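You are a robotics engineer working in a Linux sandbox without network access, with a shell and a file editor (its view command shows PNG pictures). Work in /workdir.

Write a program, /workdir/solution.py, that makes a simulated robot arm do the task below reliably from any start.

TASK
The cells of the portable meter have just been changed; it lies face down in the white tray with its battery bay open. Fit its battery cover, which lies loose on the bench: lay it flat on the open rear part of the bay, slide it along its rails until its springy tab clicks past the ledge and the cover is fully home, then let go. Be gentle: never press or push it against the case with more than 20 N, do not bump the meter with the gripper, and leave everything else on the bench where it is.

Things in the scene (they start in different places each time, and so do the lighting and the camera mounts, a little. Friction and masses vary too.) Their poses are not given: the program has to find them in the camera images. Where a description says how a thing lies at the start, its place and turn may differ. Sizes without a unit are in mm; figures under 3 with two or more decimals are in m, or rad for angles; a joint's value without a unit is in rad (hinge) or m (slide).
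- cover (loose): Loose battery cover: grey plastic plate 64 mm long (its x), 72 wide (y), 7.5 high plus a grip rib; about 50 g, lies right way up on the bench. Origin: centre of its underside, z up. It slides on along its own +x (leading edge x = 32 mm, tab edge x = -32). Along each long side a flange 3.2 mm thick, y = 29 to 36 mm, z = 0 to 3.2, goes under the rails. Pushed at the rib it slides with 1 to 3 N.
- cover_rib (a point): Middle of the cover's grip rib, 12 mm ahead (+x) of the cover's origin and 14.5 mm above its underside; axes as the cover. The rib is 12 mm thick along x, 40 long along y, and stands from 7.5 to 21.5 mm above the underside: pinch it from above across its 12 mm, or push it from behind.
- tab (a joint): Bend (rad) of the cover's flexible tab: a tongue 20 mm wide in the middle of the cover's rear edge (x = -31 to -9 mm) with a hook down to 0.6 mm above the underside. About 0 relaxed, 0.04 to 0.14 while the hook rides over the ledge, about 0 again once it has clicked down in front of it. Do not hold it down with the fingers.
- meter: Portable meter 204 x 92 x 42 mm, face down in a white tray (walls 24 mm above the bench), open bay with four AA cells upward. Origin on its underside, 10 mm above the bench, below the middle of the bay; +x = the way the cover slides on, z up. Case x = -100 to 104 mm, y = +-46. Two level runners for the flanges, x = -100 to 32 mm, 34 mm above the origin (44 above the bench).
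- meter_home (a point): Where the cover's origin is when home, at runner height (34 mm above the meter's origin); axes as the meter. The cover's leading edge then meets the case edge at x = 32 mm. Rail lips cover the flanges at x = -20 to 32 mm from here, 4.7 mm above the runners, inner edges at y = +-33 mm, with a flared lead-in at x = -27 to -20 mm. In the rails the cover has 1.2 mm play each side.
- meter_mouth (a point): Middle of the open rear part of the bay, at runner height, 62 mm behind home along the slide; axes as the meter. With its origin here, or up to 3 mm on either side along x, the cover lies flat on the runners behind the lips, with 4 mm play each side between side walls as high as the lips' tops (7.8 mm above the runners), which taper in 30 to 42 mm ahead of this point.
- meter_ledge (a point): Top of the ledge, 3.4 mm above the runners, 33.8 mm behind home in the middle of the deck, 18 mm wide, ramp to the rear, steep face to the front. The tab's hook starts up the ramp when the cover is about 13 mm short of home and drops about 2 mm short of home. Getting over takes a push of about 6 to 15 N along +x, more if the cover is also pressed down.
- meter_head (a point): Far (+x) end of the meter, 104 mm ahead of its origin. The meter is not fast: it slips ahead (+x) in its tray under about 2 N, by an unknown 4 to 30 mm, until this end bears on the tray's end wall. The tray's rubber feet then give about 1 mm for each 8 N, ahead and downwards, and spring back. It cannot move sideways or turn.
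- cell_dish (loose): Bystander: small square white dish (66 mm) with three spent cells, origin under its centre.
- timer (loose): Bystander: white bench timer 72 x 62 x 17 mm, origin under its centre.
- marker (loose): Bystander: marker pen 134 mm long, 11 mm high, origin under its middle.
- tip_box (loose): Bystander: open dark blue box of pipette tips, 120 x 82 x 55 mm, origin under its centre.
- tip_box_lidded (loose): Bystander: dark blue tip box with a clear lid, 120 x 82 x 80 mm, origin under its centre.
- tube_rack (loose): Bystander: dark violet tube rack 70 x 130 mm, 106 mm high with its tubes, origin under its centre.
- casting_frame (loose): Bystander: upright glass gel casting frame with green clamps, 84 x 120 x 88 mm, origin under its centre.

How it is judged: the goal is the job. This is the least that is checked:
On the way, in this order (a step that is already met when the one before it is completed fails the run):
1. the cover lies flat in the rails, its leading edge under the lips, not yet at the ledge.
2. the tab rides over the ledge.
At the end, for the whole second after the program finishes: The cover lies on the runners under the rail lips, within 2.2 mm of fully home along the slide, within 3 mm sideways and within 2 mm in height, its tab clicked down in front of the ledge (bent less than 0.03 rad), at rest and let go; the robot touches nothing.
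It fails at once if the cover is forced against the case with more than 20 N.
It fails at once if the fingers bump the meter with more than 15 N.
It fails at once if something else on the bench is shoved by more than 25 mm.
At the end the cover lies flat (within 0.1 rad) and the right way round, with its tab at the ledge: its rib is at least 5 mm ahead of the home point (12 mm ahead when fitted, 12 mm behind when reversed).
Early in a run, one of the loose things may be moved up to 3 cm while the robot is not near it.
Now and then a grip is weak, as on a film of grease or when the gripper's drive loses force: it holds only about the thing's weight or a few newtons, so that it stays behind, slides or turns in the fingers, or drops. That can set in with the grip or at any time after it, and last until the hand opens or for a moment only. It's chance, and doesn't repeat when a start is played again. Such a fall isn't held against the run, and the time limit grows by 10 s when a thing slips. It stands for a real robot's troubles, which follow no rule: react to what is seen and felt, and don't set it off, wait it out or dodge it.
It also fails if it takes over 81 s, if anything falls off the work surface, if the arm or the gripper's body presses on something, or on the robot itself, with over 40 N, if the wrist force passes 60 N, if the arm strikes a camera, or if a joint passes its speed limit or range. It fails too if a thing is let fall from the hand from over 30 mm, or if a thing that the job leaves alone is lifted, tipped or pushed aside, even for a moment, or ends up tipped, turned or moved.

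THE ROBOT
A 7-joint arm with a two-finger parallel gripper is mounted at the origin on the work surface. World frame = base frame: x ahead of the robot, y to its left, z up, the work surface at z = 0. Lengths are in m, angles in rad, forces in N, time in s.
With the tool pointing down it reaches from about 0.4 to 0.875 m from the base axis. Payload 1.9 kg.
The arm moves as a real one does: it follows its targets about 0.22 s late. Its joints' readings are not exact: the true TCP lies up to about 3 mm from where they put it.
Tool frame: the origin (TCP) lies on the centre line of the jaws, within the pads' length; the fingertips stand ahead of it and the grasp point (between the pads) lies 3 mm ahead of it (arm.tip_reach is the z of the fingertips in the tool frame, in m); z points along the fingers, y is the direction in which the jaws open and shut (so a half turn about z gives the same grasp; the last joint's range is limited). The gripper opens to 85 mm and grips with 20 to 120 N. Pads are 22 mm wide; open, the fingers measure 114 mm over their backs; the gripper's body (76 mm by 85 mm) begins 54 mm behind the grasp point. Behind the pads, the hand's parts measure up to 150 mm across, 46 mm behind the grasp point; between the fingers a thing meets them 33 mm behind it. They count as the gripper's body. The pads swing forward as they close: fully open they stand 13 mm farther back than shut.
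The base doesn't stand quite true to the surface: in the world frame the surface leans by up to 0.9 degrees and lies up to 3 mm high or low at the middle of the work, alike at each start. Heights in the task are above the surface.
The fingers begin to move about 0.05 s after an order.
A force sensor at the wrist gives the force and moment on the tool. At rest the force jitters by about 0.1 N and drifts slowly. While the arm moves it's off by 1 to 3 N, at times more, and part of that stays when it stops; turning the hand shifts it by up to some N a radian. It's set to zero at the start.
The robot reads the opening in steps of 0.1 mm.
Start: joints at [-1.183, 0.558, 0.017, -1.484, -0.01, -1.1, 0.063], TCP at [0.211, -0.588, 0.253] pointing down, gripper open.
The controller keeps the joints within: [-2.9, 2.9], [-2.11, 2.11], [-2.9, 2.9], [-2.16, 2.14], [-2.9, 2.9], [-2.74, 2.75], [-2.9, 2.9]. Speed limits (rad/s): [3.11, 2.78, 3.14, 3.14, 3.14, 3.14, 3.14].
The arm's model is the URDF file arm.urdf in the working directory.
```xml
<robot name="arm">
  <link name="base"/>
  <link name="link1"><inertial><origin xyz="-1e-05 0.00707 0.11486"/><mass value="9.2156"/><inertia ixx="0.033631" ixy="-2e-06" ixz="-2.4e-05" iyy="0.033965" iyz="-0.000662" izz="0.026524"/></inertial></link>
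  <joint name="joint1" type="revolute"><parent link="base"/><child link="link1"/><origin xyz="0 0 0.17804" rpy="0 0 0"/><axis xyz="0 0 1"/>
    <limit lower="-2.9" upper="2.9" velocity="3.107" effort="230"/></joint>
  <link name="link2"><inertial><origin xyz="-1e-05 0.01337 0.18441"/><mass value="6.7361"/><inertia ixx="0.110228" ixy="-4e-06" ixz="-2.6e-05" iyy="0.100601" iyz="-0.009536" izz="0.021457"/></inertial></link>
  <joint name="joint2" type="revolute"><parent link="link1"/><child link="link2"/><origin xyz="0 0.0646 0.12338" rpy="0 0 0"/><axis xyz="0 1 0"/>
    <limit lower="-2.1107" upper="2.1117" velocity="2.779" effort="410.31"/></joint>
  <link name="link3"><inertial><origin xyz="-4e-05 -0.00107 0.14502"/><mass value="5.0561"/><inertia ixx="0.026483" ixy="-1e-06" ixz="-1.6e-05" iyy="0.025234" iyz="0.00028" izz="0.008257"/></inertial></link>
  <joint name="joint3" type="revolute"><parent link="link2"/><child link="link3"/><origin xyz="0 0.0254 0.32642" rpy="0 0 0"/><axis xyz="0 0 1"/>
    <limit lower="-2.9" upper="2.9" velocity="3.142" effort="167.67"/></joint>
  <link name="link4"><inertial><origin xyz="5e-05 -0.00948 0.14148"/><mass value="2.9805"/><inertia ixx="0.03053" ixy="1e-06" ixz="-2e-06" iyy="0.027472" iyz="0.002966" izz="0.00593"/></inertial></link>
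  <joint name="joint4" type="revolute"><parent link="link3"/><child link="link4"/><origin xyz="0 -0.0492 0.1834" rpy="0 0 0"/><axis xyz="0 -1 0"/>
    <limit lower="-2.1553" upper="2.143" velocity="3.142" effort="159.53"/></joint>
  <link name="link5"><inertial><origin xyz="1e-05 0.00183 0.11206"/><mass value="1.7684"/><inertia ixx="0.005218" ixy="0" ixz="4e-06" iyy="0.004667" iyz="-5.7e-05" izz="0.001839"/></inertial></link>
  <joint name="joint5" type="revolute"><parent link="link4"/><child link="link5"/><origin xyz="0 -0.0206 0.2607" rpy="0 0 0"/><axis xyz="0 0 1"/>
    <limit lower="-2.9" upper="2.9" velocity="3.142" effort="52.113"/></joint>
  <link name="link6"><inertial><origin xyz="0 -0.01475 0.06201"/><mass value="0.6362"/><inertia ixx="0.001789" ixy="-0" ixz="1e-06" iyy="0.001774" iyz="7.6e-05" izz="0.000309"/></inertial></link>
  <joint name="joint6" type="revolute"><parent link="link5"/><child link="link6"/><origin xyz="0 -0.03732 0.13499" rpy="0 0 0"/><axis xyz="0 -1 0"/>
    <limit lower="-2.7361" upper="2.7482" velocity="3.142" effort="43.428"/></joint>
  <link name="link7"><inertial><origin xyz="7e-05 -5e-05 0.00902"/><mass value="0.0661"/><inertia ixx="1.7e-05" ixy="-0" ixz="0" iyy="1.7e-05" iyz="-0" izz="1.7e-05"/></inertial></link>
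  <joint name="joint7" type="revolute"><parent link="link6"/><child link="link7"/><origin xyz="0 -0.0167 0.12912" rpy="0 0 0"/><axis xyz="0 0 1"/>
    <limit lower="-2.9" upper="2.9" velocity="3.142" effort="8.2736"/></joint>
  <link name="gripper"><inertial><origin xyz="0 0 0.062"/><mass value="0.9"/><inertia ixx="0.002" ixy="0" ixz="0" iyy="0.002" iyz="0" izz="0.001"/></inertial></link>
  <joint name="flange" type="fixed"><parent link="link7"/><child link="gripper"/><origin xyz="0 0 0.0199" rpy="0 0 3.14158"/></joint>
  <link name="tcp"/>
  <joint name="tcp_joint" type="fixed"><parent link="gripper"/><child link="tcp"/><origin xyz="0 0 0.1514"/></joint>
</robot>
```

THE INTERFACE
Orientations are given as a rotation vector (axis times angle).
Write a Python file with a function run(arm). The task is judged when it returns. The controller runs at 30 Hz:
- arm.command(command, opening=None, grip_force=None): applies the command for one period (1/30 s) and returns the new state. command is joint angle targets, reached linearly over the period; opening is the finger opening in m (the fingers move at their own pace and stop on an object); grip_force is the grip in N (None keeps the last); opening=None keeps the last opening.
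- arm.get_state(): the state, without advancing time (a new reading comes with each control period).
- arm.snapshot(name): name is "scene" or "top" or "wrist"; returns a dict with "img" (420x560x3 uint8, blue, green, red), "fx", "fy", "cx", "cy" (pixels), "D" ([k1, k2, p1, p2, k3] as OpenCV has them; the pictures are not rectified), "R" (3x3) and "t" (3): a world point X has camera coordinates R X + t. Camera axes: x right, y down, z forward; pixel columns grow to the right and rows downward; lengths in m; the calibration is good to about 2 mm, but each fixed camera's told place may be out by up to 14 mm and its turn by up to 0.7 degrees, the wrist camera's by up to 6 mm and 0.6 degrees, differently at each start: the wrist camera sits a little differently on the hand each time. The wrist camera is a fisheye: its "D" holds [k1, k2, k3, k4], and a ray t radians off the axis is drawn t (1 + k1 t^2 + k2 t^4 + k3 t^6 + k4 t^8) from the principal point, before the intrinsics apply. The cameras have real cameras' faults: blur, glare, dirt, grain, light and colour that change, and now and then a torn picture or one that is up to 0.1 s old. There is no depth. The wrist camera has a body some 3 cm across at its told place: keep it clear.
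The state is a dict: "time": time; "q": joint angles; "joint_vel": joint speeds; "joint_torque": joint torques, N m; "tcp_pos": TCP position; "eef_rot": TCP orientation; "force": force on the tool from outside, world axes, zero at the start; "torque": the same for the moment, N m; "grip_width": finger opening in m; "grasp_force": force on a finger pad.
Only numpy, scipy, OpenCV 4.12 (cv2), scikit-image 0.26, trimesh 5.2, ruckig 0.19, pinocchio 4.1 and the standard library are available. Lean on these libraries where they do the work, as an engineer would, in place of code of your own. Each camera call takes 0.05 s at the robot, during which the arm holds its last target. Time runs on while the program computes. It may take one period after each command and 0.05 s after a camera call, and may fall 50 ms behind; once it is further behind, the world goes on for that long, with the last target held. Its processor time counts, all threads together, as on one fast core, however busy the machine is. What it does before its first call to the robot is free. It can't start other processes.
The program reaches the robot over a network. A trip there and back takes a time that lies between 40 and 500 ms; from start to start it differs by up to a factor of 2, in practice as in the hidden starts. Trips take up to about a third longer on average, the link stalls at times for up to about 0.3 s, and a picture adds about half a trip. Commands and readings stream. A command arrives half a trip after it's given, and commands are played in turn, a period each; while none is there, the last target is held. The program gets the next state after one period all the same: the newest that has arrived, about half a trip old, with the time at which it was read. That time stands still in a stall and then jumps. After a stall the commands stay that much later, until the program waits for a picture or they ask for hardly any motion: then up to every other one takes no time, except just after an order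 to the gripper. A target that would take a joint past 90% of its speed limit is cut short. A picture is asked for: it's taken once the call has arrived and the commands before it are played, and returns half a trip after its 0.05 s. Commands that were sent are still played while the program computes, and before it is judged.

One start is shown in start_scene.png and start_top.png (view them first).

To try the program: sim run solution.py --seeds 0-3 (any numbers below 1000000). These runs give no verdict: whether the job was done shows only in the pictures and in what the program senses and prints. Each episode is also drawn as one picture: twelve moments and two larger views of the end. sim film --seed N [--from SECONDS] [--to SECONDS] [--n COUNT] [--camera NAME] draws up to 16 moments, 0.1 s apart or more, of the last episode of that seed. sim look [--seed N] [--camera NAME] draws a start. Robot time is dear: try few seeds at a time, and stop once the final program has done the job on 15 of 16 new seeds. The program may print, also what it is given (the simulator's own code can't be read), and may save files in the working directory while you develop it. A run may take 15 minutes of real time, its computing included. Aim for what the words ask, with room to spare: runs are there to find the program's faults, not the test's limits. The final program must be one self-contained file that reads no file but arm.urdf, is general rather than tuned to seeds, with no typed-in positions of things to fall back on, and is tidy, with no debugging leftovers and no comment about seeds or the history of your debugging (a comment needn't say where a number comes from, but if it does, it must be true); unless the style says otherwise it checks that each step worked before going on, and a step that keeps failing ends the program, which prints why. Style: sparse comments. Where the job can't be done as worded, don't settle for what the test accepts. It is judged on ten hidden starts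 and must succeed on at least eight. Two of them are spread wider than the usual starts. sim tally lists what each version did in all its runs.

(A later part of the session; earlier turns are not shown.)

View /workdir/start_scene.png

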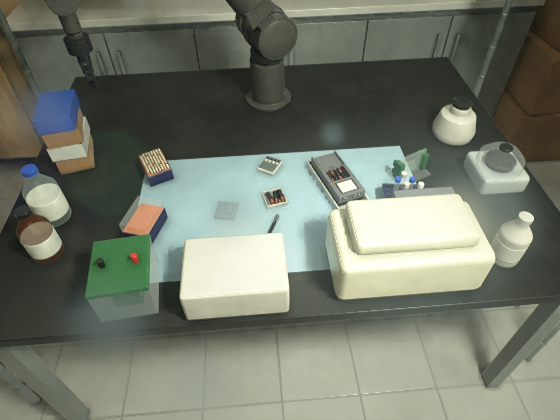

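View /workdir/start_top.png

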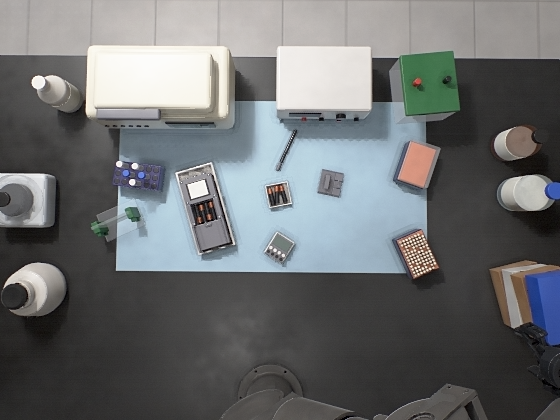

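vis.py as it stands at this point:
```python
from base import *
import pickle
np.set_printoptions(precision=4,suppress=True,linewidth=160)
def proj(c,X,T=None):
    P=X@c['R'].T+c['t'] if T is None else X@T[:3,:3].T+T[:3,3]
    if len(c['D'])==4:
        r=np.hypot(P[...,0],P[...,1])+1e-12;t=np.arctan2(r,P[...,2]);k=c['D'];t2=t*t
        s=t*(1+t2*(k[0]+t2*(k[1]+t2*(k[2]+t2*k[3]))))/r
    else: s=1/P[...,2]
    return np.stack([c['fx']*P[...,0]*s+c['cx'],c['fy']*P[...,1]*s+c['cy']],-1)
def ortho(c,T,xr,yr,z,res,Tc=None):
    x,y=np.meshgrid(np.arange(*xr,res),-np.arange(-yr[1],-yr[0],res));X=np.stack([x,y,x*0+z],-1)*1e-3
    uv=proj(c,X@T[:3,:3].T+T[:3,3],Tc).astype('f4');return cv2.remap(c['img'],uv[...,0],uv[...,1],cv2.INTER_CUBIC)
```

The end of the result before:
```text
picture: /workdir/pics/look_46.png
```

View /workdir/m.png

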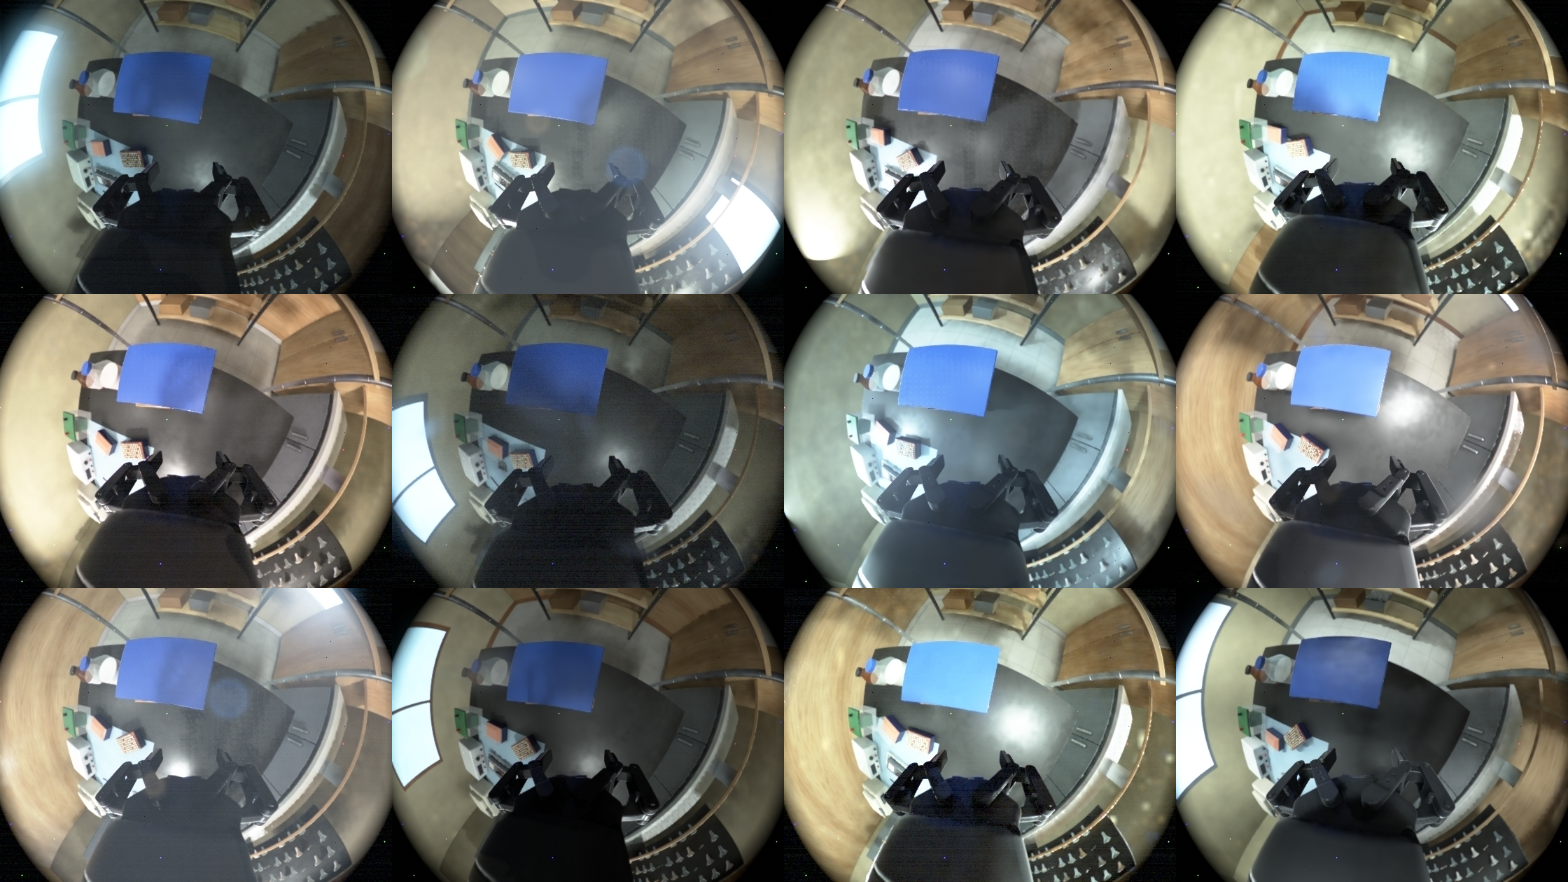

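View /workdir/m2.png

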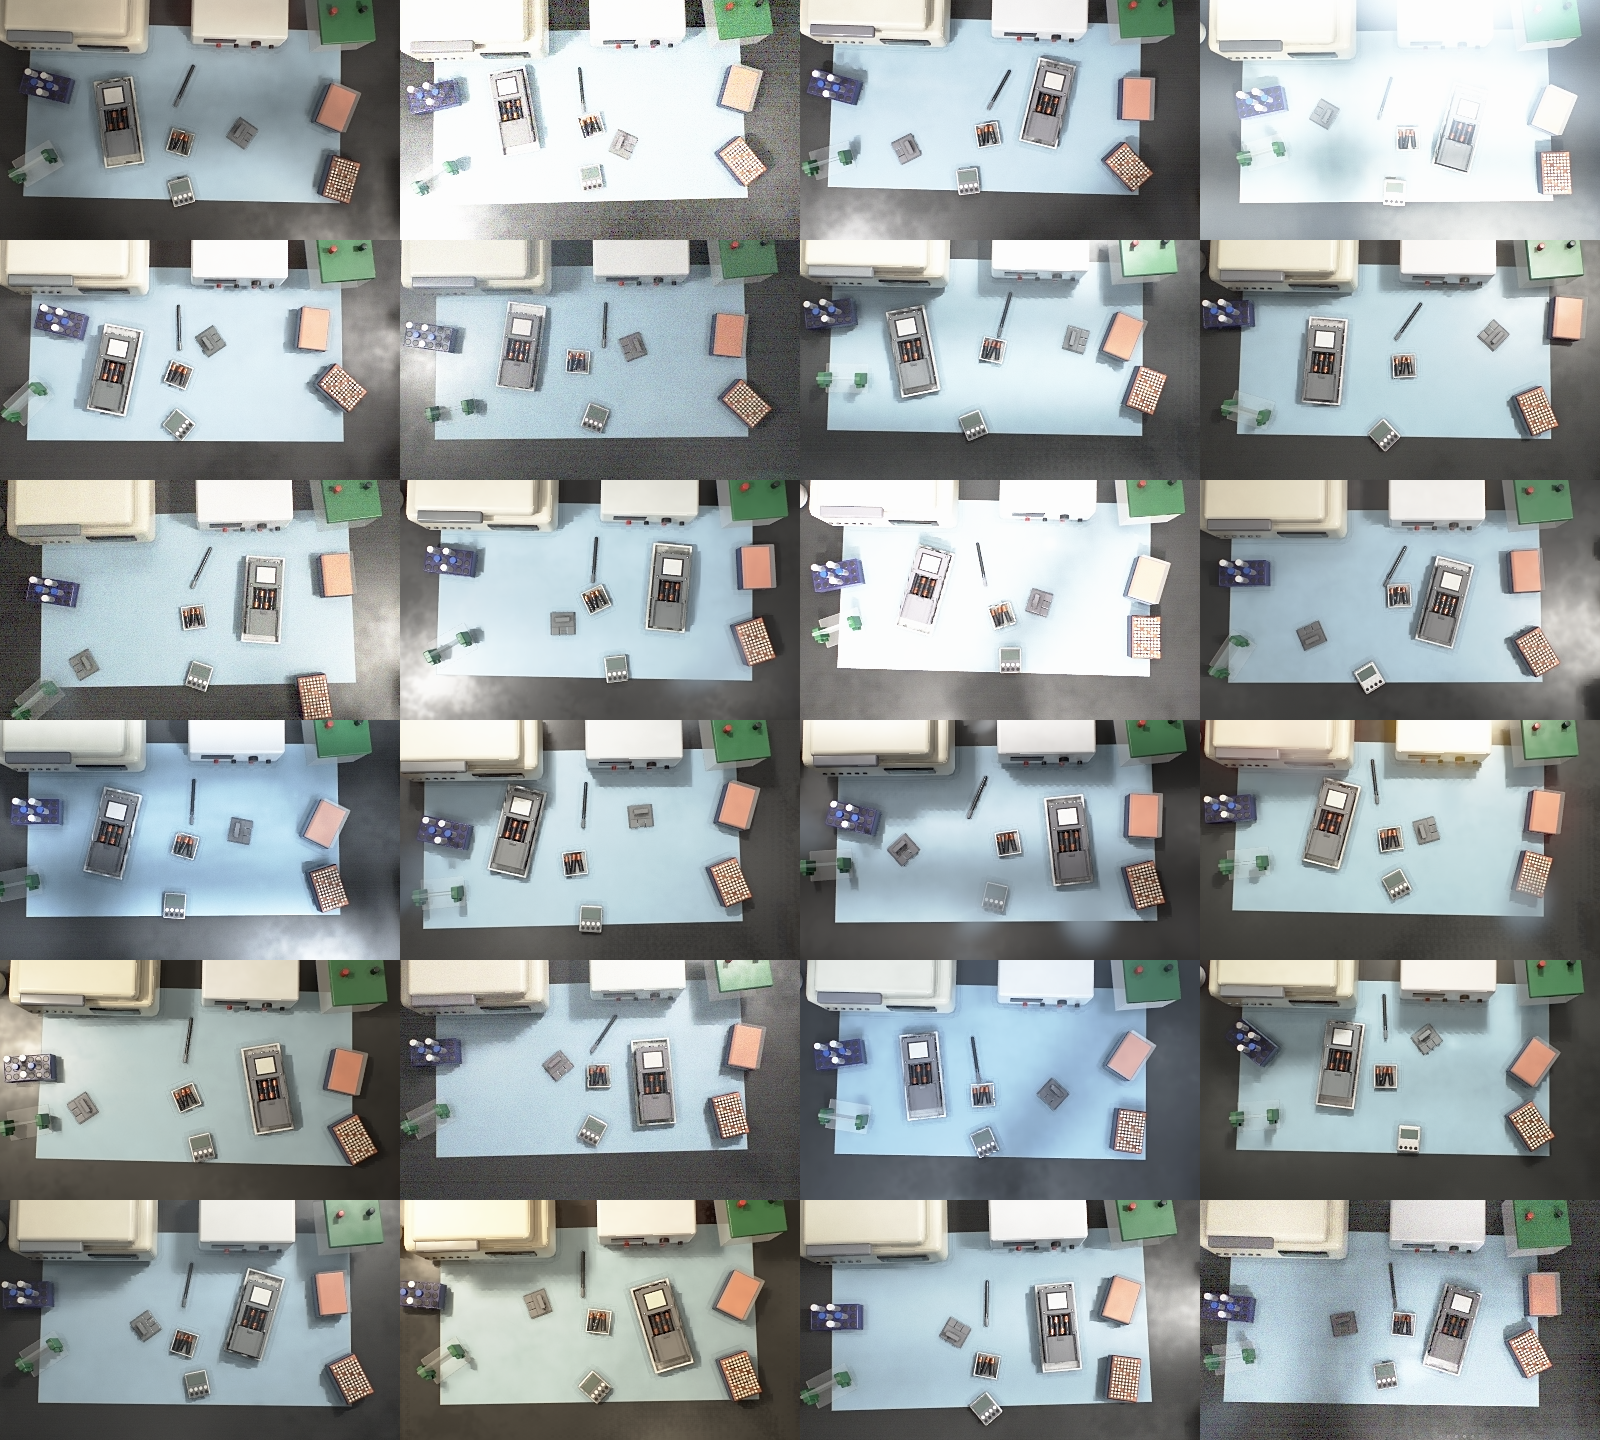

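```bash
cd /workdir; cat > det.py <<'E'
from vis import *
def paint(half,res,ground,rects):
    k=4;nx,ny=[int(h/res)*2+1 for h in half]
    x,y=np.meshgrid((np.arange(nx*k)-(nx*k-1)/2)*res/k,(np.arange(ny*k)-(ny*k-1)/2)*res/k)
    t=np.full(x.shape,ground,'f4')
    for x0,x1,y0,y1,v in rects:t[(x>x0)&(x<x1)&(y>y0)&(y<y1)]=v
    return cv2.GaussianBlur(cv2.resize(t,(nx,ny),interpolation=cv2.INTER_AREA),(0,0),.7)
RES=2.5
TM=paint((100,45),RES,.5,[(-28,32,-33,33,.1),(44,94,-30,30,.2),(46,92,-27.5,27.5,1)])
TC=paint((43,47),RES,1,[(-32,32,-36,36,0)])
def search(c,tpl,centre,radius,z,yaws,mask=None):
    n=int((radius*1e3+np.hypot(*tpl.shape)*RES/2)/RES);g=np.arange(-n,n+1)*RES*1e-3
    x,y=np.meshgrid(g+centre[0],g+centre[1]);uv=proj(c,np.stack([x,y,x*0+z],-1)).astype('f4')
    im=cv2.GaussianBlur(cv2.remap(c['img'][...,0].astype('f4'),uv[...,0],uv[...,1],cv2.INTER_LINEAR),(0,0),.7)
    out=[]
    for a in yaws:
        R=rz(a)[:2,:2];M=np.c_[R,[n,n]-R@[n,n]]
        r=cv2.warpAffine(im,M,im.shape,flags=cv2.INTER_LINEAR|cv2.WARP_INVERSE_MAP)
        s=cv2.matchTemplate(r,tpl,cv2.TM_CCOEFF_NORMED)
        for _ in range(3):
            _,v,_,l=cv2.minMaxLoc(s);cv2.circle(s,l,12,-1,-1)
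            out.append((v,*(centre+R@(np.array(l)+np.array(tpl.shape[::-1])//2-n)*RES*1e-3),a))
    out.sort(reverse=True);res=[]
    for o in out:
        if all(np.hypot(o[1]-r[1],o[2]-r[2])>.04 for r in res):res.append(o)
    return np.array(res[:3])
if __name__=='__main__':
    import time
    c=pickle.load(open('d/p0.pkl','rb'))['top']
    for s,i in enumerate(list(range(1,9))+list(range(23,47))):
        c['img']=cv2.imread(f'pics/look_{i}.png');t=time.process_time()
        m=search(c,TM,np.array([.6,0]),.38,.05,np.radians(np.arange(0,360,8)))
        k=search(c,TC,np.array([.6,0]),.42,.005,np.radians(np.arange(0,180,10)))
        print(s,m[0].round(2),m[1,0].round(2),k[0].round(2),k[1].round(2),round(time.process_time()-t,2))
E
python det.py
```

```text
0 [ 0.94  0.6  -0.2   6.  ] 0.74 [ 0.97  0.73 -0.55  2.62] [ 0.91  0.61 -0.21  2.79] 1.15
1 [ 0.88  0.6  -0.18  0.14] 0.77 [1.   0.58 0.55 0.87] [1.   0.53 0.57 0.87] 1.26
2 [ 0.85  0.57 -0.19  6.  ] 0.8 [ 0.97  0.68 -0.55  2.62] [ 0.97  0.61 -0.55  2.44] 0.97
3 [ 0.93  0.56 -0.23  0.  ] 0.75 [ 0.97  0.71 -0.55  2.62] [ 0.97  0.63 -0.55  2.44] 0.94
4 [ 0.84  0.58 -0.19  6.14] 0.77 [ 0.97  0.68 -0.55  2.62] [ 0.97  0.61 -0.55  2.44] 1.01
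5 [0.78 0.56 0.18 6.14] 0.76 [1.   0.59 0.55 0.7 ] [ 0.97  0.84 -0.55  2.79] 0.86
6 [0.88 0.6  0.2  6.14] 0.75 [1.   0.71 0.55 0.7 ] [1.   0.66 0.55 0.7 ] 0.84
7 [ 0.94  0.59 -0.19  6.14] 0.76 [ 0.97  0.71 -0.56  2.62] [ 0.97  0.6  -0.57  2.44] 0.86
8 [0.9  0.59 0.19 0.14] 0.81 [1.   0.53 0.55 1.05] [ 1.    0.06 -0.21  1.22] 0.82
9 [0.74 0.61 0.21 0.14] 0.72 [ 0.97  0.76 -0.56  2.62] [ 0.97  0.59 -0.55  2.27] 0.84
10 [ 0.88  0.62 -0.17  6.  ] 0.75 [1.   0.69 0.55 0.7 ] [ 0.97  0.76 -0.55  2.62] 0.98
11 [0.76 0.6  0.17 1.12] 0.7 [ 1.    0.05 -0.06  2.44] [ 0.97  0.05 -0.02  2.44] 0.78
12 [0.89 0.55 0.2  6.14] 0.74 [ 0.97  0.82 -0.54  2.79] [ 0.97  0.74 -0.55  2.62] 0.82
13 [0.85 0.61 0.19 6.14] 0.77 [ 0.97  0.7  -0.55  2.62] [ 0.97  0.64 -0.55  2.44] 0.82
14 [0.86 0.61 0.21 0.14] 0.78 [ 0.97  0.77 -0.56  2.62] [ 0.97  0.54 -0.56  2.27] 0.85
15 [0.91 0.58 0.18 6.14] 0.77 [ 0.97  0.57 -0.55  2.27] [ 0.97  0.54 -0.58  2.27] 0.82
16 [ 0.84  0.58 -0.21  6.14] 0.73 [ 0.97  0.43 -0.56  2.09] [0.97 0.05 0.01 0.87] 0.8
17 [ 0.94  0.61 -0.23  6.14] 0.79 [1.   0.85 0.55 0.35] [1.   0.5  0.55 1.05] 0.78
18 [ 0.75  0.58 -0.14  1.12] 0.74 [ 1.    0.04 -0.12  2.62] [ 0.97  0.77 -0.55  2.62] 0.8
19 [ 0.89  0.57 -0.16  6.  ] 0.78 [0.97 0.49 0.22 0.35] [ 0.97  0.7  -0.55  2.62] 0.62
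20 [0.88 0.6  0.21 6.  ] 0.78 [1.   0.05 0.08 2.09] [ 0.97  0.85 -0.54  2.79] 0.6
21 [0.87 0.61 0.2  6.  ] 0.76 [ 0.97  0.6  -0.55  2.44] [ 0.97  0.05 -0.15  1.05] 0.74
22 [ 0.89  0.58 -0.23  0.14] 0.81 [ 0.97  0.85 -0.54  2.79] [ 0.97  0.64 -0.55  2.44] 0.69
23 [0.92 0.63 0.16 6.  ] 0.76 [1.   0.63 0.55 0.87] [ 0.97  0.85 -0.54  2.79] 0.7
24 [ 0.9   0.55 -0.22  0.14] 0.79 [ 1.    0.44 -0.55  2.09] [ 0.97  0.05 -0.07  0.87] 0.73
25 [ 0.86  0.57 -0.19  0.14] 0.77 [ 0.97  0.64 -0.55  2.44] [ 0.97  0.6  -0.55  2.27] 0.8
26 [0.89 0.6  0.18 0.14] 0.84 [ 0.97  0.73 -0.55  2.62] [0.97 0.69 0.57 0.7 ] 0.8
27 [0.87 0.64 0.13 6.14] 0.71 [ 0.97  0.76 -0.55  2.62] [ 0.97  0.62 -0.57  2.44] 0.71
28 [ 0.92  0.58 -0.19  6.  ] 0.8 [ 1.    0.04 -0.01  0.87] [ 0.97  0.85 -0.55  2.79] 0.79
29 [ 0.93  0.57 -0.21  0.28] 0.78 [ 1.    0.05 -0.08  1.05] [ 0.97  0.73 -0.55  2.62] 0.74
30 [ 0.82  0.57 -0.2   0.14] 0.79 [ 0.97  0.74 -0.55  2.62] [ 0.97  0.53 -0.55  2.27] 0.82
31 [ 0.83  0.56 -0.18  6.  ] 0.78 [ 0.97  0.69 -0.56  2.62] [ 0.97  0.58 -0.55  2.44] 0.83
```

```bash
cd /workdir; cat > det.py <<'E'
from vis import *
def paint(half,res,ground,rects):
    k=4;nx,ny=[int(h/res)*2+1 for h in half]
    x,y=np.meshgrid((np.arange(nx*k)-(nx*k-1)/2)*res/k,(np.arange(ny*k)-(ny*k-1)/2)*res/k)
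    t=np.full(x.shape,ground,'f4')
    for x0,x1,y0,y1,v in rects:t[(x>x0)&(x<x1)&(y>y0)&(y<y1)]=v
    return cv2.resize(t,(nx,ny),interpolation=cv2.INTER_AREA)
RES=2.5
def grad(im,sig=1.2):
    im=cv2.GaussianBlur(im,(0,0),sig)
    return np.dstack([cv2.Sobel(im,-1,1,0,scale=1/8),cv2.Sobel(im,-1,0,1,scale=1/8)])
TM=paint((100,42),RES,120,[(-28,32,-33,33,40),(44,94,-30,30,70),(46,92,-27.5,27.5,240)])
TC=paint((43,47),RES,200,[(-32,32,-36,36,100)])
def search(c,tpl,centre,radius,z,yaws,mask=None):
    n=int((radius*1e3+np.hypot(*tpl.shape)*RES/2)/RES);g=np.arange(-n,n+1)*RES*1e-3
    x,y=np.meshgrid(g+centre[0],g+centre[1]);uv=proj(c,np.stack([x,y,x*0+z],-1)).astype('f4')
    im=cv2.remap(c['img'][...,0].astype('f4'),uv[...,0],uv[...,1],cv2.INTER_LINEAR)
    out=[];tg=grad(tpl);tg/=np.linalg.norm(tg)
    for a in yaws:
        R=rz(a)[:2,:2];M=np.c_[R,[n,n]-R@[n,n]]
        r=grad(cv2.warpAffine(im,M,im.shape,flags=cv2.INTER_LINEAR|cv2.WARP_INVERSE_MAP))
        h,w=tpl.shape
        e=cv2.boxFilter(r[...,0]**2+r[...,1]**2+.3,-1,(w,h),normalize=False)[h//2:-(h//2),w//2:-(w//2)]
        s=cv2.matchTemplate(r,tg,cv2.TM_CCORR)/np.sqrt(e)
        for _ in range(3):
            _,v,_,l=cv2.minMaxLoc(s);cv2.circle(s,l,12,-1,-1)
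            out.append((v,*(centre+R@(np.array(l)+np.array(tpl.shape[::-1])//2-n)*RES*1e-3),a))
    out.sort(reverse=True);res=[]
    for o in out:
        if all(np.hypot(o[1]-r[1],o[2]-r[2])>.04 for r in res) and np.hypot(o[1]-centre[0],o[2]-centre[1])<radius:res.append(o)
    return np.array(res[:3])
if __name__=='__main__':
    import time
    c=pickle.load(open('d/p0.pkl','rb'))['top']
    for s,i in enumerate(list(range(1,9))+list(range(23,47))):
        c['img']=cv2.imread(f'pics/look_{i}.png');t=time.process_time()
        m=search(c,TM,np.array([.6,0]),.38,.05,np.radians(np.arange(0,360,8)))
        k=search(c,TC,np.array([.6,0]),.42,.005,np.radians(np.arange(0,180,10)))
        print(s,m[0].round(2),m[1,0].round(2),k[0].round(2),k[1].round(2),round(time.process_time()-t,2))
E
python det.py
```

```text
0 [ 0.8  0.6 -0.2  6. ] 0.55 [ 0.8   0.61 -0.21  2.79] [0.77 0.6  0.29 1.57] 5.48
1 [ 0.66  0.6  -0.18  0.14] 0.49 [0.87 0.6  0.12 0.17] [ 0.72  0.61 -0.19  0.17] 4.99
2 [ 0.64  0.57 -0.19  6.  ] 0.53 [0.9  0.64 0.17 2.62] [0.67 0.67 0.34 1.4 ] 5.5
3 [ 0.74  0.56 -0.23  0.  ] 0.55 [ 0.79  0.56 -0.24  0.  ] [0.75 0.68 0.14 1.92] 5.52
4 [ 0.65  0.58 -0.19  0.  ] 0.56 [0.92 0.53 0.13 0.52] [ 0.73  0.59 -0.2   0.  ] 4.59
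5 [0.59 0.56 0.18 6.14] 0.52 [ 0.86  0.53 -0.2   1.22] [0.76 0.57 0.19 2.97] 4.86
6 [0.67 0.6  0.2  6.14] 0.56 [ 0.85  0.61 -0.24  1.57] [0.74 0.6  0.21 2.97] 4.34
7 [ 0.77  0.59 -0.19  6.14] 0.58 [0.91 0.58 0.22 1.57] [ 0.81  0.59 -0.2   2.97] 5.47
8 [0.74 0.59 0.19 0.14] 0.52 [ 0.84  0.55 -0.16  0.87] [0.79 0.59 0.2  0.17] 4.61
9 [0.5  0.61 0.21 0.14] 0.47 [0.72 0.62 0.22 0.17] [ 0.69  0.52 -0.1   1.05] 4.27
10 [ 0.67  0.62 -0.17  6.  ] 0.53 [0.83 0.51 0.23 2.09] [0.68 0.67 0.39 1.22] 4.64
11 [0.5  0.6  0.17 4.19] 0.47 [0.88 0.61 0.18 1.05] [ 0.67  0.55 -0.21  2.79] 4.3
12 [0.66 0.55 0.2  6.14] 0.52 [ 0.87  0.64 -0.07  2.09] [0.69 0.56 0.21 2.97] 4.33
13 [0.64 0.61 0.19 6.14] 0.53 [ 0.91  0.62 -0.13  1.92] [0.65 0.62 0.2  2.97] 4.14
14 [0.7  0.61 0.21 0.14] 0.52 [ 0.83  0.64 -0.25  1.22] [0.76 0.62 0.22 0.17] 4.13
15 [0.69 0.58 0.18 6.14] 0.55 [ 0.86  0.65 -0.3   0.87] [0.65 0.58 0.18 2.97] 4.32
16 [ 0.61  0.58 -0.21  6.14] 0.56 [0.88 0.41 0.29 2.09] [0.7  0.61 0.34 1.4 ] 4.32
17 [ 0.78  0.61 -0.23  6.14] 0.52 [0.93 0.52 0.07 0.  ] [ 0.73  0.61 -0.24  2.97] 4.09
18 [ 0.52  0.58 -0.15  2.79] 0.5 [ 0.85  0.58 -0.15  1.22] [0.74 0.63 0.18 2.79] 4.02
19 [ 0.69  0.57 -0.16  6.  ] 0.54 [0.93 0.49 0.21 0.35] [0.69 0.67 0.36 1.57] 4.2
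20 [0.75 0.6  0.21 6.  ] 0.53 [ 0.92  0.61 -0.15  1.4 ] [0.71 0.61 0.22 2.97] 4.13
21 [0.7  0.61 0.2  6.  ] 0.55 [ 0.85  0.65 -0.15  0.17] [0.7  0.62 0.2  2.97] 4.23
22 [ 0.77  0.58 -0.23  0.14] 0.54 [0.81 0.56 0.24 0.7 ] [ 0.7   0.58 -0.24  0.17] 4.18
23 [0.71 0.63 0.16 6.  ] 0.54 [ 0.85  0.61 -0.11  1.75] [ 0.68  0.45 -0.02  2.09] 4.26
24 [ 0.68  0.55 -0.22  0.14] 0.53 [0.82 0.51 0.29 2.09] [0.63 0.89 0.04 1.57] 4.05
25 [ 0.61  0.57 -0.18  0.  ] 0.54 [0.91 0.63 0.08 0.7 ] [ 0.75  0.59 -0.02  1.57] 4.04
26 [0.7  0.6  0.18 0.14] 0.53 [ 0.87  0.55 -0.19  2.44] [0.74 0.61 0.19 0.17] 3.97
27 [0.72 0.64 0.13 6.14] 0.55 [0.74 0.64 0.13 2.97] [0.66 0.59 0.   1.57] 4.09
28 [ 0.74  0.58 -0.19  6.  ] 0.52 [0.82 0.57 0.12 2.27] [ 0.74  0.59 -0.19  2.79] 4.22
29 [ 0.78  0.57 -0.21  0.28] 0.5 [0.84 0.63 0.14 1.92] [ 0.73  0.58 -0.21  0.35] 4.32
30 [ 0.57  0.57 -0.2   0.14] 0.53 [0.87 0.55 0.09 2.62] [0.69 0.6  0.38 1.57] 4.2
31 [ 0.7   0.56 -0.18  6.  ] 0.55 [0.92 0.58 0.12 0.17] [ 0.73  0.57 -0.2   2.79] 4.39
```

```bash
cd /workdir; cat > det.py <<'E'
from vis import *
RES=3.
def paint(half,ground,rects):
    k=4;nx,ny=[int(h/RES)*2+1 for h in half]
    x,y=np.meshgrid((np.arange(nx*k)-(nx*k-1)/2)*RES/k,(np.arange(ny*k)-(ny*k-1)/2)*RES/k)
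    t=np.full(x.shape+(3,),ground,'f4')
    for x0,x1,y0,y1,v in rects:t[(x>x0)&(x<x1)&(y>y0)&(y<y1)]=v
    return cv2.resize(t,(nx,ny),interpolation=cv2.INTER_AREA)
def feat(im):
    im=cv2.GaussianBlur(im,(0,0),.9);out=[]
    for ch,eps in((im[...,0],EPS),(im[...,2]-im[...,0],EPS2)):
        g=np.dstack([cv2.Sobel(ch,-1,1,0,scale=1/8),cv2.Sobel(ch,-1,0,1,scale=1/8)])
        out.append(g/np.sqrt((g*g).sum(2,keepdims=True)+eps**2))
    return np.dstack(out)
EPS=8;EPS2=8
cells=[(x,x+15,y-6,y+6,(50,100,190)) for x,y in((-23,22),(8,7.5),(-23,-7.5),(8,-22))]
TM=paint((100,42),130,[(-28,32,-33,33,45),(44,94,-30,30,80),(46,92,-27.5,27.5,240)]+cells)
TC=paint((43,47),(215,195,175),[(-32,32,-36,36,125)])
def search(c,tpl,lo,hi,z,yaws):
    n=int(np.hypot(*tpl.shape[:2])/2)+1
    x,y=np.meshgrid(*[np.arange(a-n*RES*1e-3,b+n*RES*1e-3,RES*1e-3) for a,b in zip(lo,hi)]);uv=proj(c,np.stack([x,y,x*0+z],-1)).astype('f4')
    f=feat(cv2.remap(c['img'].astype('f4'),uv[...,0],uv[...,1],cv2.INTER_LINEAR));e=(f*f).sum(2)+.01
    S=[]
    for a in yaws:
        R=rz(a)[:2,:2];M=np.c_[R,[n,n]-R@(np.array(tpl.shape[1::-1])//2)]
        m=cv2.warpAffine(np.ones(tpl.shape[:2],'f4'),M,(2*n+1,)*2)
        t=feat(cv2.warpAffine(tpl,M,(2*n+1,)*2,borderMode=cv2.BORDER_REPLICATE))*m[...,None]
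        S.append(cv2.matchTemplate(f,t/np.linalg.norm(t),cv2.TM_CCORR)/np.sqrt(cv2.matchTemplate(e,m,cv2.TM_CCORR)))
    S=np.array(S);s=S.max(0);res=[]
    for _ in range(3):
        _,v,_,l=cv2.minMaxLoc(s);cv2.circle(s,l,12,-1,-1)
        res.append((v,*(lo+np.array(l)*RES*1e-3),yaws[S[:,l[1],l[0]].argmax()]))
    return np.array(res)
if __name__=='__main__':
    import time
    c=pickle.load(open('d/p0.pkl','rb'))['top']
    for s,i in enumerate(list(range(1,9))+list(range(23,47))):
        c['img']=cv2.imread(f'pics/look_{i}.png');t=time.process_time()
        m=search(c,TM,np.array([.4,-.38]),[.78,.38],.05,np.radians(np.arange(0,360,9)))
        k=search(c,TC,np.array([.33,-.42]),[.78,.42],.005,np.radians(np.arange(0,180,10)))
        print(s,m[0].round(2),m[1,0].round(2),k[0].round(2),k[1].round(2),round(time.process_time()-t,2))
E
python det.py
```

```text
0 [ 0.65  0.6  -0.2   5.97] 0.48 [0.76 0.6  0.29 1.57] [ 0.6   0.59 -0.02  2.97] 3.44
1 [ 0.55  0.61 -0.18  3.3 ] 0.53 [0.74 0.6  0.12 0.17] [0.64 0.41 0.01 1.57] 3.38
2 [0.54 0.63 0.16 5.65] 0.49 [0.85 0.64 0.16 2.62] [ 0.6   0.56 -0.04  0.  ] 3.44
3 [ 0.6   0.56 -0.23  0.  ] 0.47 [0.74 0.68 0.14 1.92] [ 0.68  0.59 -0.01  0.  ] 3.37
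4 [0.58 0.54 0.13 3.61] 0.57 [0.84 0.54 0.13 0.52] [ 0.61  0.55 -0.01  0.35] 3.4
5 [ 0.52  0.53 -0.19  1.1 ] 0.5 [ 0.77  0.53 -0.2   1.22] [ 0.57  0.57 -0.02  0.17] 3.35
6 [0.53 0.6  0.2  6.13] 0.5 [ 0.84  0.61 -0.23  1.57] [0.65 0.43 0.02 1.57] 3.37
7 [ 0.61  0.59 -0.19  6.13] 0.57 [0.85 0.58 0.22 1.57] [ 0.66  0.52 -0.    1.92] 3.34
8 [0.58 0.59 0.19 0.16] 0.52 [ 0.82  0.55 -0.16  0.87] [0.68 0.52 0.02 2.79] 3.35
9 [0.48 0.62 0.21 3.3 ] 0.42 [ 0.62  0.52 -0.1   1.05] [ 0.48  0.43 -0.01  1.75] 3.42
10 [ 0.53  0.62 -0.17  5.97] 0.52 [0.77 0.51 0.23 2.09] [ 0.64  0.55 -0.01  0.17] 3.47
11 [ 0.51  0.55 -0.2   2.83] 0.46 [0.53 0.61 0.18 1.05] [ 0.38  0.47 -0.2   2.79] 3.47
12 [ 0.56  0.64 -0.07  2.2 ] 0.56 [ 0.81  0.64 -0.07  2.09] [0.66 0.55 0.03 2.79] 3.41
13 [ 0.52  0.62 -0.13  2.04] 0.5 [ 0.86  0.62 -0.13  1.92] [ 0.66  0.42 -0.03  1.22] 3.38
14 [0.56 0.61 0.2  0.16] 0.51 [ 0.77  0.64 -0.25  1.22] [ 0.63  0.61 -0.01  1.4 ] 3.36
15 [0.55 0.58 0.18 6.13] 0.52 [ 0.77  0.65 -0.3   0.87] [ 0.67  0.57 -0.04  0.  ] 3.35
16 [0.53 0.42 0.28 2.04] 0.51 [0.84 0.41 0.29 2.09] [ 0.66  0.54 -0.01  0.17] 3.47
17 [ 0.6   0.6  -0.23  6.13] 0.53 [0.86 0.52 0.07 0.  ] [ 0.67  0.59 -0.03  0.35] 3.41
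18 [0.52 0.62 0.17 2.83] 0.49 [ 0.75  0.58 -0.15  1.22] [ 0.6   0.54 -0.04  1.92] 3.43
19 [ 0.56  0.57 -0.16  5.97] 0.56 [0.89 0.49 0.21 0.35] [ 0.61  0.6  -0.03  0.  ] 3.68
20 [0.58 0.6  0.21 6.13] 0.54 [ 0.86  0.61 -0.15  1.4 ] [0.7  0.57 0.01 2.79] 3.57
21 [0.54 0.61 0.19 6.13] 0.53 [ 0.82  0.65 -0.15  0.17] [0.68 0.52 0.04 1.75] 3.53
22 [ 0.58  0.58 -0.22  0.  ] 0.52 [0.79 0.56 0.24 0.7 ] [ 0.63  0.57 -0.06  1.75] 3.72
23 [0.55 0.63 0.15 5.97] 0.52 [ 0.83  0.61 -0.11  1.75] [ 0.7   0.46 -0.02  2.09] 3.8
24 [ 0.52  0.56 -0.22  3.3 ] 0.52 [0.79 0.51 0.29 2.09] [ 0.61  0.54 -0.    0.35] 4.07
25 [0.54 0.62 0.08 3.77] 0.53 [0.85 0.63 0.08 0.7 ] [ 0.7   0.44 -0.01  1.05] 3.95
26 [0.54 0.6  0.18 0.16] 0.51 [ 0.88  0.55 -0.19  2.44] [0.61 0.54 0.01 0.17] 3.85
27 [0.54 0.64 0.13 6.13] 0.43 [0.68 0.59 0.01 1.57] [ 0.63  0.7  -0.11  0.7 ] 3.91
28 [ 0.56  0.58 -0.18  5.97] 0.53 [0.81 0.57 0.12 2.27] [0.74 0.52 0.01 1.22] 4.02
29 [ 0.53  0.57 -0.21  0.31] 0.53 [0.8  0.64 0.14 1.92] [ 0.61  0.58 -0.04  2.97] 3.61
30 [0.51 0.55 0.09 5.81] 0.5 [0.84 0.55 0.09 2.62] [0.69 0.46 0.01 2.97] 3.63
31 [ 0.56  0.56 -0.18  5.97] 0.5 [0.86 0.58 0.12 0.17] [0.73 0.43 0.01 1.75] 3.58
```

```bash
cd /workdir; cat > det.py <<'E'
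from vis import *
cv2.setNumThreads(1)
RES=2.5
def paint(half,ground,rects):
    k=4;nx,ny=[int(h/RES)*2+1 for h in half]
    x,y=np.meshgrid((np.arange(nx*k)-(nx*k-1)/2)*RES/k,(np.arange(ny*k)-(ny*k-1)/2)*RES/k)
    t=np.full(x.shape,ground,'f4')
    for x0,x1,y0,y1,v in rects:t[(x>x0)&(x<x1)&(y>y0)&(y<y1)]=v
    return cv2.GaussianBlur(cv2.resize(t,(nx,ny),interpolation=cv2.INTER_AREA),(0,0),.8)
cells=[(x,x+15,y-6,y+6,1) for x,y in((-23,22),(8,7.5),(-23,-7.5),(8,-22))]
TM=[(0,0,paint((42,41),1,[(-28,32,-33,33,0)])),(1,0,paint((30,32),0,cells)),(0,69,paint((31,36),.4,[(-25,25,-30,30,0),(-23,23,-27.5,27.5,1)]))]
TC=[(0,0,paint((42,46),1,[(-32,32,-36,36,0)])),(1,0,paint((42,46),0,[(-32,32,-36,36,1)]))]
def search(c,parts,lo,hi,z,yaws):
    n=45
    x,y=np.meshgrid(*[np.arange(a-n*RES*1e-3,b+n*RES*1e-3,RES*1e-3) for a,b in zip(lo,hi)]);uv=proj(c,np.stack([x,y,x*0+z],-1)).astype('f4')
    im=cv2.GaussianBlur(cv2.remap(c['img'].astype('f4'),uv[...,0],uv[...,1],cv2.INTER_LINEAR),(0,0),.6)
    ch=[im[...,0].copy(),im[...,2]-im[...,0]]
    blob=(cv2.GaussianBlur(ch[0],(0,0),18)-cv2.GaussianBlur(ch[0],(0,0),9))[n:-n,n:-n].copy();res=[];k=7
    for _ in range(12):
        l=cv2.minMaxLoc(blob)[3];cv2.circle(blob,l,14,-999,-1);best=[]
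        for a in yaws:
            R=rz(a)[:2,:2];s=0
            for i,dx,t in parts:
                size=np.array(t.shape[::-1])+2*k
                p=cv2.warpAffine(ch[i],np.c_[R,np.add(l,n)+R@([dx/RES,0]-size//2)],size,flags=cv2.INTER_LINEAR|cv2.WARP_INVERSE_MAP)
                s=s+cv2.matchTemplate(p,t,cv2.TM_CCOEFF_NORMED)/len(parts)
            _,v,_,m=cv2.minMaxLoc(s);best.append((v,*(lo+(l+R@np.subtract(m,k))*RES*1e-3),a))
        b=max(best)
        res.append(b)
    res.sort(reverse=True)
    return np.array([res[0]]+[r for r in res if np.hypot(r[1]-res[0][1],r[2]-res[0][2])>.03])
if __name__=='__main__':
    import time
    c=pickle.load(open('d/p0.pkl','rb'))['top']
    for s,i in enumerate(list(range(1,9))+list(range(23,47))):
        c['img']=cv2.imread(f'pics/look_{i}.png');t=time.process_time()
        m=search(c,TM,np.array([.4,-.38]),[.78,.38],.045,np.radians(np.arange(0,360,9)))
        k=search(c,TC,np.array([.33,-.42]),[.78,.42],.005,np.radians(np.arange(0,180,10)))
        print(s,m[0].round(2),m[1,0].round(2),k[0].round(2),k[1].round(2),round(time.process_time()-t,2))
E
python det.py
```

```text
0 [ 0.91  0.6  -0.2   5.97] 0.49 [0.88 0.6  0.29 1.57] [ 0.72  0.6  -0.03  1.4 ] 5.46
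1 [ 0.87  0.61 -0.18  0.16] 0.48 [0.92 0.59 0.12 0.17] [0.76 0.53 0.02 1.4 ] 4.89
2 [ 0.82  0.57 -0.19  5.97] 0.54 [0.95 0.64 0.17 2.62] [ 0.72  0.57 -0.04  0.  ] 4.94
3 [ 0.89  0.56 -0.23  0.  ] 0.52 [0.79 0.68 0.14 1.92] [ 0.77  0.59 -0.01  1.75] 4.98
4 [ 0.84  0.58 -0.19  0.  ] 0.52 [0.95 0.54 0.13 0.52] [ 0.73  0.55 -0.01  1.92] 4.58
5 [0.78 0.56 0.18 6.13] 0.51 [ 0.93  0.53 -0.2   1.22] [ 0.69  0.57 -0.02  0.17] 4.59
6 [0.82 0.6  0.2  6.13] 0.49 [ 0.93  0.61 -0.23  1.57] [0.76 0.56 0.03 2.27] 4.68
7 [ 0.89  0.59 -0.19  6.13] 0.55 [0.96 0.58 0.22 1.57] [ 0.78  0.53 -0.    1.75] 4.72
8 [0.9  0.59 0.19 0.16] 0.52 [ 0.91  0.55 -0.15  0.87] [0.77 0.53 0.02 2.79] 4.86
9 [0.75 0.61 0.21 0.16] 0.47 [0.58 0.62 0.22 0.17] [ 0.58  0.57 -0.01  0.35] 5.84
10 [ 0.85  0.62 -0.17  5.97] 0.51 [0.91 0.51 0.23 2.09] [ 0.73  0.55 -0.    0.17] 6.01
11 [ 0.67  0.55 -0.2   2.83] 0.44 [ 0.4   0.53 -0.06  0.  ] [ 0.33  0.49 -0.16  1.22] 6.35
12 [0.86 0.55 0.2  6.13] 0.53 [ 0.93  0.64 -0.07  2.09] [0.75 0.55 0.03 2.79] 6.78
13 [0.83 0.61 0.19 6.13] 0.52 [ 0.95  0.62 -0.13  1.92] [ 0.8   0.42 -0.03  1.22] 7.1
14 [0.87 0.61 0.21 0.16] 0.5 [ 0.92  0.64 -0.25  1.22] [ 0.73  0.61 -0.01  1.4 ] 6.87
15 [0.83 0.58 0.17 0.  ] 0.5 [ 0.91  0.65 -0.31  0.87] [ 0.76  0.57 -0.04  0.  ] 6.67
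16 [ 0.82  0.58 -0.21  6.13] 0.52 [0.95 0.41 0.29 2.09] [ 0.77  0.54 -0.01  0.17] 6.42
17 [ 0.9   0.61 -0.23  6.13] 0.48 [0.96 0.52 0.07 0.  ] [ 0.79  0.59 -0.03  0.35] 6.43
18 [0.7  0.63 0.17 2.83] 0.48 [ 0.92  0.58 -0.15  1.22] [0.69 0.63 0.18 2.79] 6.45
19 [ 0.83  0.57 -0.16  5.97] 0.54 [0.96 0.49 0.22 0.35] [ 0.75  0.6  -0.03  0.  ] 6.78
20 [0.83 0.6  0.21 6.13] 0.53 [ 0.96  0.61 -0.15  1.4 ] [0.77 0.57 0.01 2.79] 6.78
21 [0.82 0.62 0.2  6.13] 0.5 [ 0.93  0.66 -0.15  0.  ] [0.76 0.52 0.04 1.75] 6.48
22 [ 0.84  0.58 -0.22  0.  ] 0.49 [0.92 0.56 0.24 0.7 ] [ 0.75  0.57 -0.06  1.75] 6.65
23 [0.84 0.64 0.16 5.97] 0.53 [ 0.93  0.61 -0.11  1.75] [ 0.83  0.46 -0.02  2.09] 6.68
24 [ 0.84  0.56 -0.22  0.16] 0.5 [0.92 0.51 0.29 2.09] [0.71 0.54 0.   1.92] 6.74
25 [ 0.86  0.57 -0.18  0.  ] 0.53 [0.95 0.63 0.08 0.7 ] [ 0.78  0.6  -0.03  1.57] 6.6
26 [0.87 0.6  0.18 0.16] 0.51 [ 0.94  0.55 -0.19  2.44] [0.76 0.61 0.19 0.17] 6.61
27 [0.85 0.64 0.13 6.13] 0.5 [0.78 0.6  0.01 1.57] [ 0.76  0.7  -0.11  0.7 ] 6.61
28 [ 0.92  0.59 -0.18  5.97] 0.52 [0.9  0.57 0.12 2.27] [0.8  0.52 0.01 1.22] 6.62
29 [ 0.86  0.57 -0.21  0.31] 0.52 [0.93 0.64 0.14 1.92] [ 0.7   0.58 -0.04  2.97] 6.53
30 [ 0.78  0.57 -0.2   0.  ] 0.57 [0.94 0.55 0.09 2.62] [0.79 0.46 0.   2.97] 6.69
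31 [ 0.89  0.57 -0.18  5.97] 0.49 [0.95 0.58 0.12 0.17] [0.83 0.43 0.01 1.75] 6.73
```

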